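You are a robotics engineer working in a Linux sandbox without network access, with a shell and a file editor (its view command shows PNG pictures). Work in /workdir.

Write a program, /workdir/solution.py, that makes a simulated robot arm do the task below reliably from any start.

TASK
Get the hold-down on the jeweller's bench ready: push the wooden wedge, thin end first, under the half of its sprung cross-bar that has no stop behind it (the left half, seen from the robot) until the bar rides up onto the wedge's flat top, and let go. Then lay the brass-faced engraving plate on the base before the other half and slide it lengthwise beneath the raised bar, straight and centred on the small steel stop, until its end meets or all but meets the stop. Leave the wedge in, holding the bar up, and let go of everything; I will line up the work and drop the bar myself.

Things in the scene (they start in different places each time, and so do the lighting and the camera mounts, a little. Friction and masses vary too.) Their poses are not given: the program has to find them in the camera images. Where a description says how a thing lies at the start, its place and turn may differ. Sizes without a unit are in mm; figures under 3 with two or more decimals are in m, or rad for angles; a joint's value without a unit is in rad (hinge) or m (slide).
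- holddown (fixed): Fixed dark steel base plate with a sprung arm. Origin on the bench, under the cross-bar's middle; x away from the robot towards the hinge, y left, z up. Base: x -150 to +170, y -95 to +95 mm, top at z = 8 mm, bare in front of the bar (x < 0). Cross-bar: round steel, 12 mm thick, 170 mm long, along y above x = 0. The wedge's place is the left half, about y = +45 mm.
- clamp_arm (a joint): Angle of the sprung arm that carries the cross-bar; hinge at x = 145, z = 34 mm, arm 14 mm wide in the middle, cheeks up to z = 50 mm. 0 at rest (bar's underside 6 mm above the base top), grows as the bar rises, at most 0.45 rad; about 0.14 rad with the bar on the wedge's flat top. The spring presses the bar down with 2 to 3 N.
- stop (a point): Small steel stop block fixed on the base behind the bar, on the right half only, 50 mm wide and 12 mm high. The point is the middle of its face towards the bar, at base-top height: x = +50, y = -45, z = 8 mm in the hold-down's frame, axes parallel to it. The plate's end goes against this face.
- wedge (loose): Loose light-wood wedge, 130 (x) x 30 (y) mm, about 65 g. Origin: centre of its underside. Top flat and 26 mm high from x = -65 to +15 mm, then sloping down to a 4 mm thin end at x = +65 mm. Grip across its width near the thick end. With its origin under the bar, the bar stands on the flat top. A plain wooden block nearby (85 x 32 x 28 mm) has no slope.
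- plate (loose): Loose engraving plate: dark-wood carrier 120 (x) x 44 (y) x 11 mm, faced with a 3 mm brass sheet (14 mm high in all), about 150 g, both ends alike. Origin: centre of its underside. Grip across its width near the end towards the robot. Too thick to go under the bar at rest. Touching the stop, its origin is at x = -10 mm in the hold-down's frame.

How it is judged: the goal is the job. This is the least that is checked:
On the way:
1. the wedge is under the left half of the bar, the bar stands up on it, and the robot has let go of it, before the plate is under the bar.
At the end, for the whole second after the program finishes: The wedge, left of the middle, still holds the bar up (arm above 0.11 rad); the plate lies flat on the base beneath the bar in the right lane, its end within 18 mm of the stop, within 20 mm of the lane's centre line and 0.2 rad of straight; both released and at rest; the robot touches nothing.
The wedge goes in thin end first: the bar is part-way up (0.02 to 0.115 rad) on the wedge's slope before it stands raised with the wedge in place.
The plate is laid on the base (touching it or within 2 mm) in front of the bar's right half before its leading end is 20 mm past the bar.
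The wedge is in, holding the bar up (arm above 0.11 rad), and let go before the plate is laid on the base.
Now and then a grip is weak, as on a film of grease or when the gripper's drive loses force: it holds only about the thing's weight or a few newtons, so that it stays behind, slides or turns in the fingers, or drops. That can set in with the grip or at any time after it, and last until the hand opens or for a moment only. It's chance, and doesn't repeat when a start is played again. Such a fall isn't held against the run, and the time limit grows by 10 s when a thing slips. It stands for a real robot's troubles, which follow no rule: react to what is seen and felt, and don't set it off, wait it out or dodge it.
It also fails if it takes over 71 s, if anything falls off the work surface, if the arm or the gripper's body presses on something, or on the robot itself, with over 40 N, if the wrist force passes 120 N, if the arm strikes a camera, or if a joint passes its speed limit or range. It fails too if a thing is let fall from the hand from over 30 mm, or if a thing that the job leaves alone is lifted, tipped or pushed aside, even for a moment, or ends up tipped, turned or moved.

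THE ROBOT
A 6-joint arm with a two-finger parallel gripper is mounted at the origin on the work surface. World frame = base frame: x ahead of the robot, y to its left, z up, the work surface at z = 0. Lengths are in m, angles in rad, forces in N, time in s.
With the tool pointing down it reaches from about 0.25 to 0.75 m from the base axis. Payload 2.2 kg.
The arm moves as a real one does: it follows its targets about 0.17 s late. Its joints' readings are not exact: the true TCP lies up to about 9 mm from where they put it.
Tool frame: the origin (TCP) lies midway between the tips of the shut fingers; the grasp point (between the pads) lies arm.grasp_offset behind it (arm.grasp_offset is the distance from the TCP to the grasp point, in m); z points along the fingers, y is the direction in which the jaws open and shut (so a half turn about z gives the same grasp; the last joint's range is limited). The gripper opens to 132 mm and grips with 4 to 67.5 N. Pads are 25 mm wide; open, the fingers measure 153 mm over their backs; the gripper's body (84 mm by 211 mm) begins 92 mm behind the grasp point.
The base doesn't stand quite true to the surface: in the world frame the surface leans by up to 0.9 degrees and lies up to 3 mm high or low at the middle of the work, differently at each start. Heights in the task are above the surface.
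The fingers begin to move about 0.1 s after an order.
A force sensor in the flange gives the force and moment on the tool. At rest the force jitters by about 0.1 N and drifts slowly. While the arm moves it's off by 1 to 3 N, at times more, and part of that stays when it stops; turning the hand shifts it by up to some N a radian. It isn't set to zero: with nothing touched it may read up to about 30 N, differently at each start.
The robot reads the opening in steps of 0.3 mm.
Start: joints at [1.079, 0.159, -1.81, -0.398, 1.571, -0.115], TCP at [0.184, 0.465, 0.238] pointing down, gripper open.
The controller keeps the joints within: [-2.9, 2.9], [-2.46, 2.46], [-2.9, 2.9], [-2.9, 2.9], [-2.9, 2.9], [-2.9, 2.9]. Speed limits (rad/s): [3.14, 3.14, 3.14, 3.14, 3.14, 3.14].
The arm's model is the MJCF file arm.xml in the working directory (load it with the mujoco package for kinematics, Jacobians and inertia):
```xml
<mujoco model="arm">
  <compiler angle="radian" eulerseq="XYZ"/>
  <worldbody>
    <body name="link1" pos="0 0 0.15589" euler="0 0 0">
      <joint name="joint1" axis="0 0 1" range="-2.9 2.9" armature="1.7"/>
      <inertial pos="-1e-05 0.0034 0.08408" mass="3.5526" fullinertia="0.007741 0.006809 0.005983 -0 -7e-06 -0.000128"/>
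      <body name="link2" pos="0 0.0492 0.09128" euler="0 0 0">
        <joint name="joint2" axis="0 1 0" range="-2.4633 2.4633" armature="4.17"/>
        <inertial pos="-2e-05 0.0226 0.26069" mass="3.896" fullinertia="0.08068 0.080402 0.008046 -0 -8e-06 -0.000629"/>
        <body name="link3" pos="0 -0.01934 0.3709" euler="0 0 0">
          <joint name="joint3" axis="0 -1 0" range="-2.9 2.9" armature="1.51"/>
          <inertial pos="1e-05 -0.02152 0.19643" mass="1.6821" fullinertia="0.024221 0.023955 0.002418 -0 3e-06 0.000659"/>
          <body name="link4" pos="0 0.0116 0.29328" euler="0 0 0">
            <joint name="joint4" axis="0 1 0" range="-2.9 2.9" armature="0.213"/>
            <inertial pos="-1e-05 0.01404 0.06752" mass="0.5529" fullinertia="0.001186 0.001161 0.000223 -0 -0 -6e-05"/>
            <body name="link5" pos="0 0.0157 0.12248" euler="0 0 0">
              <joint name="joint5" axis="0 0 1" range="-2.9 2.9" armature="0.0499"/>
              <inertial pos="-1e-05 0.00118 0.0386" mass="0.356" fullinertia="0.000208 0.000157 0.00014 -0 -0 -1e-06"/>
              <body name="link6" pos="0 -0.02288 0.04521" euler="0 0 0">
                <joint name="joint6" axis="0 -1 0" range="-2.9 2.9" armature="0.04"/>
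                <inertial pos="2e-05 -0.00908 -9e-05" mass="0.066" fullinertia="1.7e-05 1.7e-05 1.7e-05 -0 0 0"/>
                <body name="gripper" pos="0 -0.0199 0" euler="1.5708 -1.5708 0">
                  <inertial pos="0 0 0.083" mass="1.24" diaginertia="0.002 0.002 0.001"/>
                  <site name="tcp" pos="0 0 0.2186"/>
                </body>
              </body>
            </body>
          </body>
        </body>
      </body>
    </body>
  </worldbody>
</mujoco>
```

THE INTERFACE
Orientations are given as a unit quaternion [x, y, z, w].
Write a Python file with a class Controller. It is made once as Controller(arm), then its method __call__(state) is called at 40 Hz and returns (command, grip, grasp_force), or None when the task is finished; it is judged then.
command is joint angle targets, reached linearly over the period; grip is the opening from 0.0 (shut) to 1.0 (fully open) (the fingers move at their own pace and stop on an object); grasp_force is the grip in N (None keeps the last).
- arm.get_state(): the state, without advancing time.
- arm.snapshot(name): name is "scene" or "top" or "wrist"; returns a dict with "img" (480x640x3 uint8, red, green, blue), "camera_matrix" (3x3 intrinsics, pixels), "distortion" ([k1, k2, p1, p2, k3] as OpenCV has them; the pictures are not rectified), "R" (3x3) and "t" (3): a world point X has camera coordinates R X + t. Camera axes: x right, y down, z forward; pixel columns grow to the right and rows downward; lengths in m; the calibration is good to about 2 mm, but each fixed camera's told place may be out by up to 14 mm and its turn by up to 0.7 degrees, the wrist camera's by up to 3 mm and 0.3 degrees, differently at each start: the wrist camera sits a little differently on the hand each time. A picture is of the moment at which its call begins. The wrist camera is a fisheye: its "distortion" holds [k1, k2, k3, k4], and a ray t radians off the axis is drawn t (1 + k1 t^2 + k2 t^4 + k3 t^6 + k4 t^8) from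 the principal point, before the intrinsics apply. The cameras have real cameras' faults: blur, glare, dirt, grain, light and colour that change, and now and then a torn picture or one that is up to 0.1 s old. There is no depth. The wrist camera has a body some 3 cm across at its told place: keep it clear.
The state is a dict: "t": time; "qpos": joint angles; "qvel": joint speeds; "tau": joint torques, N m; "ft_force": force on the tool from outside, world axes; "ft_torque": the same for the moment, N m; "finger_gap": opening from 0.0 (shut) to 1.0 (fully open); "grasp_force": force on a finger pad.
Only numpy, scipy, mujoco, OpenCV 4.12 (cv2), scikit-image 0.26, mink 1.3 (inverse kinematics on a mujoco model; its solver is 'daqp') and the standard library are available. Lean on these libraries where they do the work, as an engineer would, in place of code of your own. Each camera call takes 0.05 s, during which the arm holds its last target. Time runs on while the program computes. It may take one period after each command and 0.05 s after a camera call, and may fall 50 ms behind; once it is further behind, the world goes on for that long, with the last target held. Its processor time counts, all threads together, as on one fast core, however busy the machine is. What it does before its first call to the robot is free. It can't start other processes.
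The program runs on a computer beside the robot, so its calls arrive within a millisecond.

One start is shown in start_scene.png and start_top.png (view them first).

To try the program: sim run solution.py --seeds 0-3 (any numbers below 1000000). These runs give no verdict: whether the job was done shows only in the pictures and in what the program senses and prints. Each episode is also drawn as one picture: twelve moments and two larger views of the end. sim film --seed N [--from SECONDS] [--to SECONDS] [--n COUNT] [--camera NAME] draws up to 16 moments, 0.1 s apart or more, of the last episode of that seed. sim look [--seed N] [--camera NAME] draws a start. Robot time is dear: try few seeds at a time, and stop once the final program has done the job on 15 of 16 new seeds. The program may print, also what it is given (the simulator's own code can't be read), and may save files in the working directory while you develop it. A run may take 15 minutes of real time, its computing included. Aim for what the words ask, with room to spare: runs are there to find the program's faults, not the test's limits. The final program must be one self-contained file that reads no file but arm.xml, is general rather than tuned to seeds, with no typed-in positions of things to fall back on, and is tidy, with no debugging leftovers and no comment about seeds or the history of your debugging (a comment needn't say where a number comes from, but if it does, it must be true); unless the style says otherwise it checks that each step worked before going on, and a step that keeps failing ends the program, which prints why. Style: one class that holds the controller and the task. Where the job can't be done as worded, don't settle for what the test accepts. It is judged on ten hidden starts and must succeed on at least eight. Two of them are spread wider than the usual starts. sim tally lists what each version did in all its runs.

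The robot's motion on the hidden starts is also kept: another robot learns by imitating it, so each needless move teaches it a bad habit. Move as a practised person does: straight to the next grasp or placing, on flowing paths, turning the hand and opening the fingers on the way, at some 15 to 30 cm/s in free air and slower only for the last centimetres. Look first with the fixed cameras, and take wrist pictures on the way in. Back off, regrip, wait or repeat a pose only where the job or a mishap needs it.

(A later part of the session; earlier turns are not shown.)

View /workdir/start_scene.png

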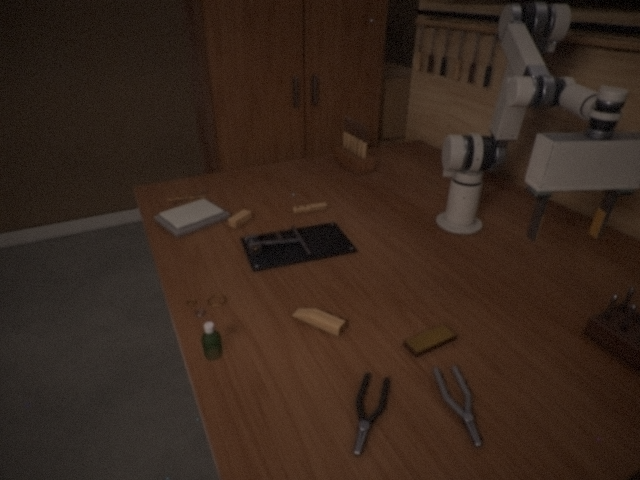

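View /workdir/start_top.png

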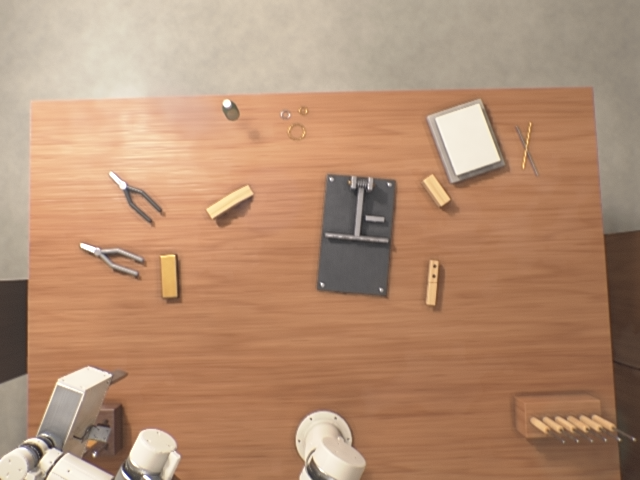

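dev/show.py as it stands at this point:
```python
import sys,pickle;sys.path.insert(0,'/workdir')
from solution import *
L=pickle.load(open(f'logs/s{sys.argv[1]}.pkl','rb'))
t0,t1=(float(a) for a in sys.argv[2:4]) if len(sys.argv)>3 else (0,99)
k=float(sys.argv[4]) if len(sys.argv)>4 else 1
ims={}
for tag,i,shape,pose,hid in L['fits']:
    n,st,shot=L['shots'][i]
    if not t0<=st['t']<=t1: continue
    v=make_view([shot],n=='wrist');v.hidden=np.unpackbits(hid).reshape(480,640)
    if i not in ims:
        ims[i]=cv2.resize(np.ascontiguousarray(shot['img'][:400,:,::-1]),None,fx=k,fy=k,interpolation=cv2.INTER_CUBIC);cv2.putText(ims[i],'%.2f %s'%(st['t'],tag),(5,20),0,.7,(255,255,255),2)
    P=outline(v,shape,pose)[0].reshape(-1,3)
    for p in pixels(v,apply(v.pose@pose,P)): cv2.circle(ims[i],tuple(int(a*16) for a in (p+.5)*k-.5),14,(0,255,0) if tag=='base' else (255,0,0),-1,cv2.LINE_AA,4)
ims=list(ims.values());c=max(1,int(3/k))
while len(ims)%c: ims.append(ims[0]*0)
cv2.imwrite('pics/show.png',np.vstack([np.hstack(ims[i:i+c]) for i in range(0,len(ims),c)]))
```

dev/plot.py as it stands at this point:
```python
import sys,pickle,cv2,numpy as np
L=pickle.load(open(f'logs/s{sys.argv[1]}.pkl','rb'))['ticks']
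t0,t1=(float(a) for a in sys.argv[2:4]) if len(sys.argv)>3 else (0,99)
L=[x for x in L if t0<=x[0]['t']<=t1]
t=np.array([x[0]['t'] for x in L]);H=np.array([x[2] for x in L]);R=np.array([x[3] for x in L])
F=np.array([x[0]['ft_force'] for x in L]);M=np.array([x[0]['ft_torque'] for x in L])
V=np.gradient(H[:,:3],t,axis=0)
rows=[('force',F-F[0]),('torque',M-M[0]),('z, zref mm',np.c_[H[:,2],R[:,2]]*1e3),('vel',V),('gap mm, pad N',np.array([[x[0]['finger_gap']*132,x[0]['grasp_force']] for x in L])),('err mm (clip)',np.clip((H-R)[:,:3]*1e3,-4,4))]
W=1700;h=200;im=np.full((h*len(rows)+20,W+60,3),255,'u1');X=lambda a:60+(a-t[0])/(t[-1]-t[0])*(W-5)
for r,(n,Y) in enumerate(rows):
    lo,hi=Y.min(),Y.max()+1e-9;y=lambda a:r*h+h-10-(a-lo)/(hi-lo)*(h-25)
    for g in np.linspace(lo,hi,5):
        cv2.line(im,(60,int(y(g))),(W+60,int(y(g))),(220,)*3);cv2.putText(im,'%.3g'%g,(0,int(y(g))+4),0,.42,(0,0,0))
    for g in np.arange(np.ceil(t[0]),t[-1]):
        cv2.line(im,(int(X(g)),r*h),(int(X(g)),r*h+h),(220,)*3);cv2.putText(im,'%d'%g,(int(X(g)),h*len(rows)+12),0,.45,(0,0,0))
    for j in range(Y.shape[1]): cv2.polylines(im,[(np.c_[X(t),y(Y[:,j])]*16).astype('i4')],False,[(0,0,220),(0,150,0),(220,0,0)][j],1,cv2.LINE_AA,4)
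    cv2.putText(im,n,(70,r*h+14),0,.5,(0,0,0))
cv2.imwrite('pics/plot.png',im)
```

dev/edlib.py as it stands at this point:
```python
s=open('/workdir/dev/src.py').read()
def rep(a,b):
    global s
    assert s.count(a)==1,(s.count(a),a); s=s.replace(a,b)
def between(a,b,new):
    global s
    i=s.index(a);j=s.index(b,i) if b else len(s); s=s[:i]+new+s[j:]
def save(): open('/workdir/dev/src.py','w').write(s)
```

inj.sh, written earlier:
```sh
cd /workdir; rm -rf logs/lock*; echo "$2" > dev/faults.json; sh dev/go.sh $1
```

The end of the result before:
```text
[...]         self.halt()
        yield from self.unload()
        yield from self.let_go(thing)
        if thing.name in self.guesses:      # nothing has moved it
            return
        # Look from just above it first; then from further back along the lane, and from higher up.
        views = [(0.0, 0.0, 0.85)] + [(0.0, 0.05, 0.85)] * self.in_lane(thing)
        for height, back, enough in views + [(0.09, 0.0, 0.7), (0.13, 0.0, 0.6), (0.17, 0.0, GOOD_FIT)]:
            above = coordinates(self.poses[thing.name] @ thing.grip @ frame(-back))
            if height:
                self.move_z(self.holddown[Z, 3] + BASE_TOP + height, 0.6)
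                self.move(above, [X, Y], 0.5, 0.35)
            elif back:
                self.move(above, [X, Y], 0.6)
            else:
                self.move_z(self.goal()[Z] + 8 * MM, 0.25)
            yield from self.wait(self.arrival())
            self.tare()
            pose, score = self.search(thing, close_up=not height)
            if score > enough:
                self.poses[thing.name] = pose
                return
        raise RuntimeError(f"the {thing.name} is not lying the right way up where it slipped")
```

```bash
cd /workdir && awk '/^seed 38: /,/^seed 39: /' logs/out.txt | cut -c1-220; cat dev/extra.py
```

```bash
cd /workdir && python dev/show.py 38 12.5 14.2 && python dev/plot.py 38 9 14.5
```

```text
seed 38: ran (16.54 s, 0.24 s of it while the program computed)
  peaks (forces smoothed over 0.04 s; joint_speed as a share of its limit): {'wrist_N': 26.82, 'joint_speed': 0.45}
  printed:
    INJ ['plate', 'slide', 0.4, 'loose']
    0.36 survey wedge [0.9486 0.7561 0.6345 0.6171] [ 0.4522  0.3728  0.      2.1251 -0.    ]
    0.44 survey plate [0.6657 0.4266 0.415  0.3906] [ 0.4181 -0.1617  0.      3.0252 -0.    ]
    1.99 fix wedge 1.131 [ 0.4518  0.3611 -0.0003  2.0954 -0.    ]
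    2.27 fix wedge 1.191 [ 0.4519  0.3614  0.001   2.1023 -0.    ]
    2.27 turned 1.067
    2.54 fix wedge 1.165 [ 0.4519  0.3613  0.0009  2.1065 -0.    ]
    2.99 fix wedge 1.097 [ 0.4512  0.3614 -0.0007  2.1065 -0.    ]
    3.62 closed 29.906 34.846 [ 0.0423  0.0002 -0.0102 -0.0002 -0.    ]
    3.62 carry [ 0. -0.] 0.026 0.16
    4.19 held 1.007 [-0.0008 -0.0016 -0.0025  0.0067 -0.    ] 1.004 [ 0.0011  0.      0.002  -0.      0.0443]
    4.69 held 1.036 [-0.0004  0.0015 -0.0035 -0.0285 -0.    ] 1.036 [-0.0001 -0.     -0.0001  0.     -0.0017]
    5.19 held 1.1 [-0.0007 -0.001   0.0006  0.0025  0.    ] 1.103 [-0.0009 -0.     -0.0014 -0.     -0.0442]
    5.44 held 0.96 [ 0.0002  0.0008 -0.0031 -0.0125 -0.    ] 0.986 [-0.0014 -0.     -0.0022  0.     -0.0717]
    5.44 base 0.982 [ 0.536   0.0365  0.001   0.0417 -0.    ]
    5.69 held 0.901 [ 0.0015 -0.     -0.0005  0.0083  0.    ] 0.763 [ 0.0115 -0.     -0.0035 -0.     -0.029 ]
    5.69 base 1.178 [ 0.5361  0.0398  0.0033  0.0443 -0.    ]
    5.94 held 0.884 [ 0.0014  0.0009 -0.0007 -0.0098 -0.    ] 0.735 [ 0.0065 -0.      0.0007  0.      0.1653]
    5.94 base 1.21 [ 0.5361  0.0403  0.0025  0.0492 -0.    ]
    6.87 laid -0.418
    7.69 held 0.893 [ 0.0008  0.      0.0044  0.0041 -0.    ] 0.856 [-0.0195 -0.      0.0092  0.     -0.0258]
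    8.34 held 0.898 [ 0.0006  0.0008  0.0044 -0.0076 -0.    ] 0.916 [-0.0005  0.     -0.0011 -0.     -0.0437]
    9.07 base 1.053 [ 0.5344  0.0409  0.0061  0.0443 -0.    ]
    9.07 done 0.981 [ 0.0036  0.0447  0.0117  0.0072 -0.    ] 0.858 0.142
    wedge in place: off by 2.6 mm along its lane, -0.3 mm across and 0.007 rad
    10.47 fix plate 1.029 [ 0.4124 -0.1782  0.0108 -0.1304 -0.    ]
    10.72 fix plate 1.145 [ 0.4124 -0.1789  0.0069 -0.1213 -0.    ]
    10.97 fix plate 1.156 [ 0.4121 -0.1789  0.0067 -0.1202 -0.    ]
    11.42 fix plate 1.171 [ 0.4119 -0.1788  0.0057 -0.1155 -0.    ]
    12.04 closed 43.477 34.988 [ 0.0359  0.     -0.0028  0.      0.0002]
    12.04 carry [-0.0132  0.0037] 0.046 0.12
    12.59 held 1.145 [ 0.0001 -0.0007  0.0002  0.0073 -0.    ] 1.147 [-0.0001  0.      0.0001  0.     -0.016 ]
    13.09 held 1.22 [-0.     -0.0003  0.0001  0.0033  0.    ] 1.221 [-0.0001  0.     -0.0001 -0.     -0.0109]
    13.32 held 1.228 [ 0.      0.0001  0.0001 -0.0019 -0.    ] 1.229 [-0.0001  0.      0.0001 -0.     -0.0147]
    13.32 base 1.012 [ 0.5365  0.0416  0.0008  0.0625 -0.    ]
    13.57 held 1.186 [-0.0005  0.0002 -0.002  -0.0096 -0.    ] 1.2 [ 0.0004  0.      0.0005 -0.      0.0385]
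    13.57 base 1.1 [ 0.5357  0.0407  0.0017  0.0543 -0.    ]
    13.82 held 0.967 [-0.0005  0.0001 -0.0044  0.0017 -0.    ] 1.202 [-0.0001  0.      0.0002  0.      0.2002]
    13.87 held 0.921 [-0.0022 -0.0003 -0.0044  0.0074 -0.    ] 1.251 [ 0.0024 -0.      0.0017  0.      0.2366]
    plate, 13.9 s: it slipped in the fingers
    Traceback (most recent call last):
      File "/workdir/dev/run.py", line 1043, in __call__
        try: r=super().__call__(st)
               ~~~~~~~~~~~~~~~~^^^^
      File "/workdir/dev/run.py", line 370, in __call__
        next(self.task)
        ~~~~^^^^^^^^^^^
      File "/workdir/dev/run.py", line 666, in job
        yield from self.install(thing)
      File "/workdir/dev/run.py", line 685, in install
        yield from self.recover(thing)
      File "/workdir/dev/run.py", line 1007, in recover
        views = [(0.0, 0.0, 0.85)] + [(0.0, 0.05, 0.85)] * self.in_lane(thing)
                                     ~~~~~~~~~~~~~~~~~~~~^~~~~~~~~~~~~~~~~~~~~
    TypeError: can't multiply sequence by non-int of type 'numpy.bool'
    
    LOG /workdir/logs/1799214984745813394.pkl
seed 39: ran (10.11 s, 0.26 s of it while the program computed)

import os, json
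_Logged=Controller
class Controller(_Logged):
    def __init__(s,arm):
        super().__init__(arm)
        plan=json.load(open('/workdir/dev/faults.json'));s.f=None
        for i,f in enumerate(plan):
            try: os.mkdir('/workdir/logs/lock%d'%i);s.f=f;break
            except FileExistsError: pass
        print('INJ',s.f);s.t_on=None;s.on=False;s.spent=False
    def mark(s,ph,thing):
        if s.f and s.t_on is None and [thing.name,ph]==s.f[:2]: s.t_on=s.now;s.th=thing;s.dur=None
    def carry(s,t): s.mark('carry',t);yield from super().carry(t)
    def lay(s,t): s.mark('lay',t);yield from super().lay(t)
    def slide(s,t): s.mark('slide',t);yield from super().slide(t)
    def sense(s,st):
        super().sense(st)
        if s.on and s.f[3]!='drop':
            s.pad_force=s.squeeze
            if s.gap>s.th.width-3*MM: s.gap=s.th.width
    def __call__(s,st):
        r=super().__call__(st)
        if r is None or s.t_on is None or s.spent: return r
        u=s.now-s.t_on-s.f[2]
        if u<0: return r
        if not s.on: print('INJ on %.2f'%st['t'])
        s.on=True
        if r[1]>0 or (s.f[3]=='drop' and u>0.3): s.on=False;s.spent=True;return r
        if s.f[3]=='weak': return r[0],0.,4.
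        return r[0],(s.th.width+(4 if s.f[3]=='drop' else 1.5)*MM)/FULL_OPENING,r[2]
```

View /workdir/pics/show.png

View /workdir/pics/plot.png

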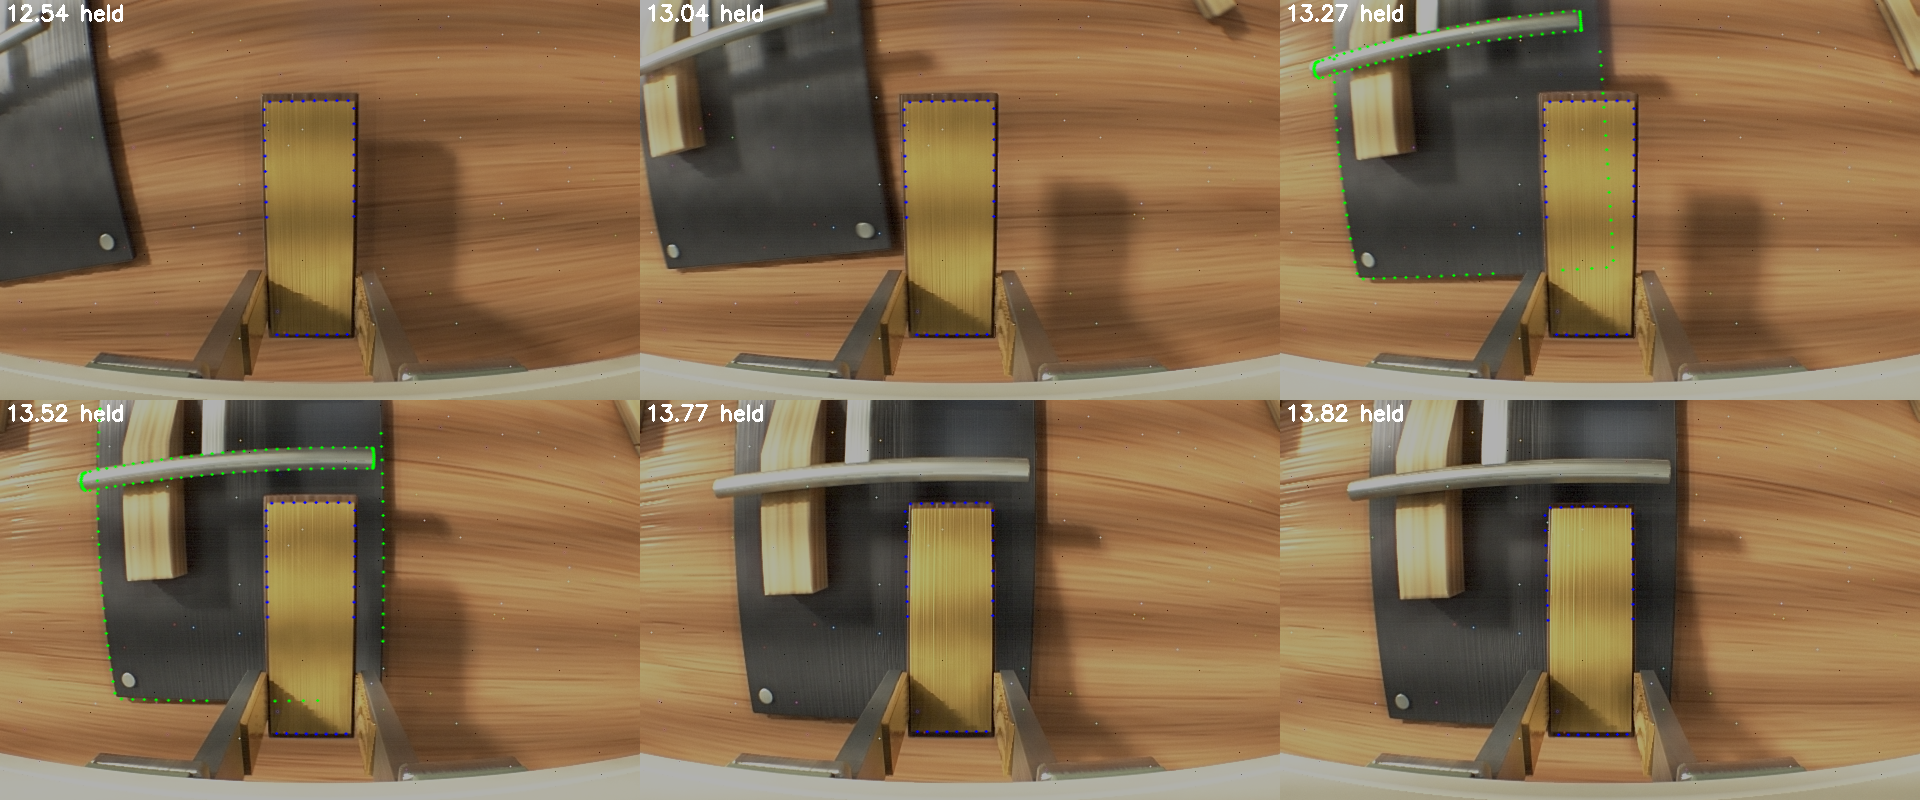

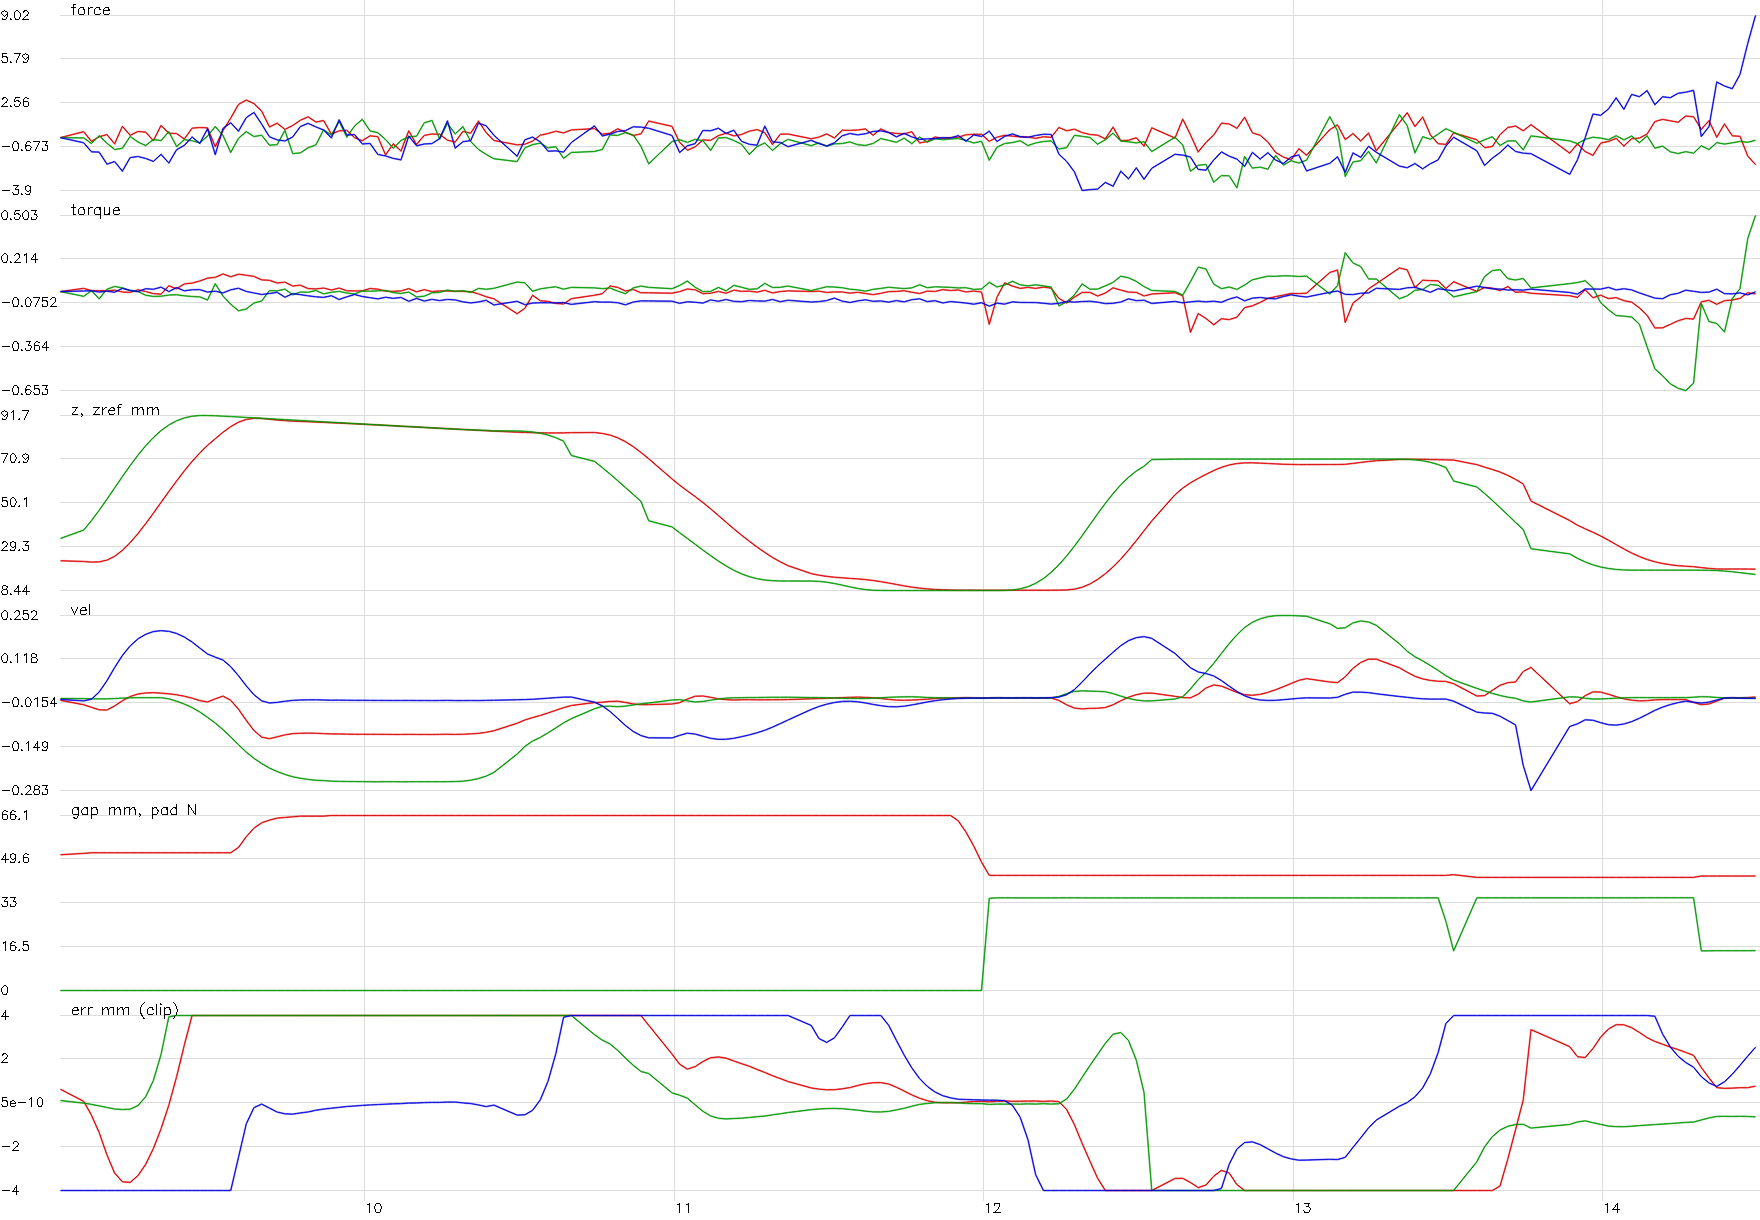

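```bash
cd /workdir && cat > dev/ed.py <<'EOF'
from edlib import *
rep('''        views = [(0.0, 0.0, 0.85)] + [(0.0, 0.05, 0.85)] * self.in_lane(thing)
        for height, back, enough in views + [(0.09, 0.0, 0.7), (0.13, 0.0, 0.6), (0.17, 0.0, GOOD_FIT)]:
''','''        views = [(0.0, 0.0, 0.85), (0.09, 0.0, 0.7), (0.13, 0.0, 0.6), (0.17, 0.0, GOOD_FIT)]
        if self.in_lane(thing):
            views.insert(1, (0.0, 0.05, 0.85))
        for height, back, enough in views:
''')
save()
EOF
python dev/ed.py && sh dev/inj.sh 37-39 '[["plate","slide",0.4,"loose"],["wedge","slide",0.2,"loose"],["wedge","slide",0.6,"loose"]]'
```

```text
seed 37: ran (27.72 s, 0.28 s of it while the program computed) ["{'wrist_N': 24.18, 'joint_speed': 0.34}"]
   min fixW 1.219 fixP 1.322 base 0.805 held 0.245 rival+ 0.11 gap [29.655, 29.906, 43.477, 43.477] laid [4.899] nfix 8
   INJ ['plate', 'slide', 0.4, 'loose']
   wedge, 9.2 s: the grip has gone slack
   13.15 done 1.069 [ 0.0025  0.0455  0.0133 -0.0038 -0.    ] 0.408 0.107
   INJ on 20.80
   plate, 21.7 s: it slipped in the fingers
   25.45 stop [-0.0108 -0.045   0.0099 -0.0017  0.0012] [-9.589  -0.2701  9.05  ]
   25.82 done 1.28 [-0.0102 -0.045   0.0105 -0.0006 -0.    ] 0.534 0.142
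seed 38: ran (21.92 s, 0.27 s of it while the program computed) ["{'wrist_N': 19.17, 'joint_speed': 0.45}"]
   min fixW 1.096 fixP 0.995 base 1.013 held 0.209 rival+ 0.52 gap [29.906, 29.655, 43.477] laid [-2.273, 8.883] nfix 8
   INJ ['wedge', 'slide', 0.6, 'loose']
   INJ on 7.64
   wedge, 8.6 s: it slipped in the fingers
   12.64 done 0.988 [ 0.0025  0.044   0.0112 -0.0045 -0.    ] 0.845 0.065
   19.62 stop [-0.0097 -0.0449  0.0149 -0.      0.0021] [-9.5154 -0.9027  9.1593]
   20.02 done 0.626 [-0.045  -0.0442  0.0066 -0.0168 -0.    ] 0.862 0.264
   20.29 done 1.097 [-0.0093 -0.0446  0.0092 -0.0043 -0.    ] 0.88 0.317
seed 39: ran (23.41 s, 0.26 s of it while the program computed) ["{'wrist_N': 14.75, 'joint_speed': 0.54}"]
   min fixW 1.08 fixP 1.26 base 0.928 held 0.547 rival+ 0.46 gap [29.906, 29.906, 43.477] laid [1.547, 0.832] nfix 8
   INJ ['wedge', 'slide', 0.2, 'loose']
   INJ on 7.98
   wedge, 8.7 s: it slipped in the fingers
   13.13 done 1.085 [ 0.0036  0.045   0.013  -0.004  -0.    ] 0.722 0.042
   21.13 stop [-0.0109 -0.045   0.008   0.0003  0.0023] [-3.4465  0.1131 -0.3504]
   21.51 done 1.238 [-0.0097 -0.045   0.0075 -0.0095 -0.    ] 0.687 0.14
```

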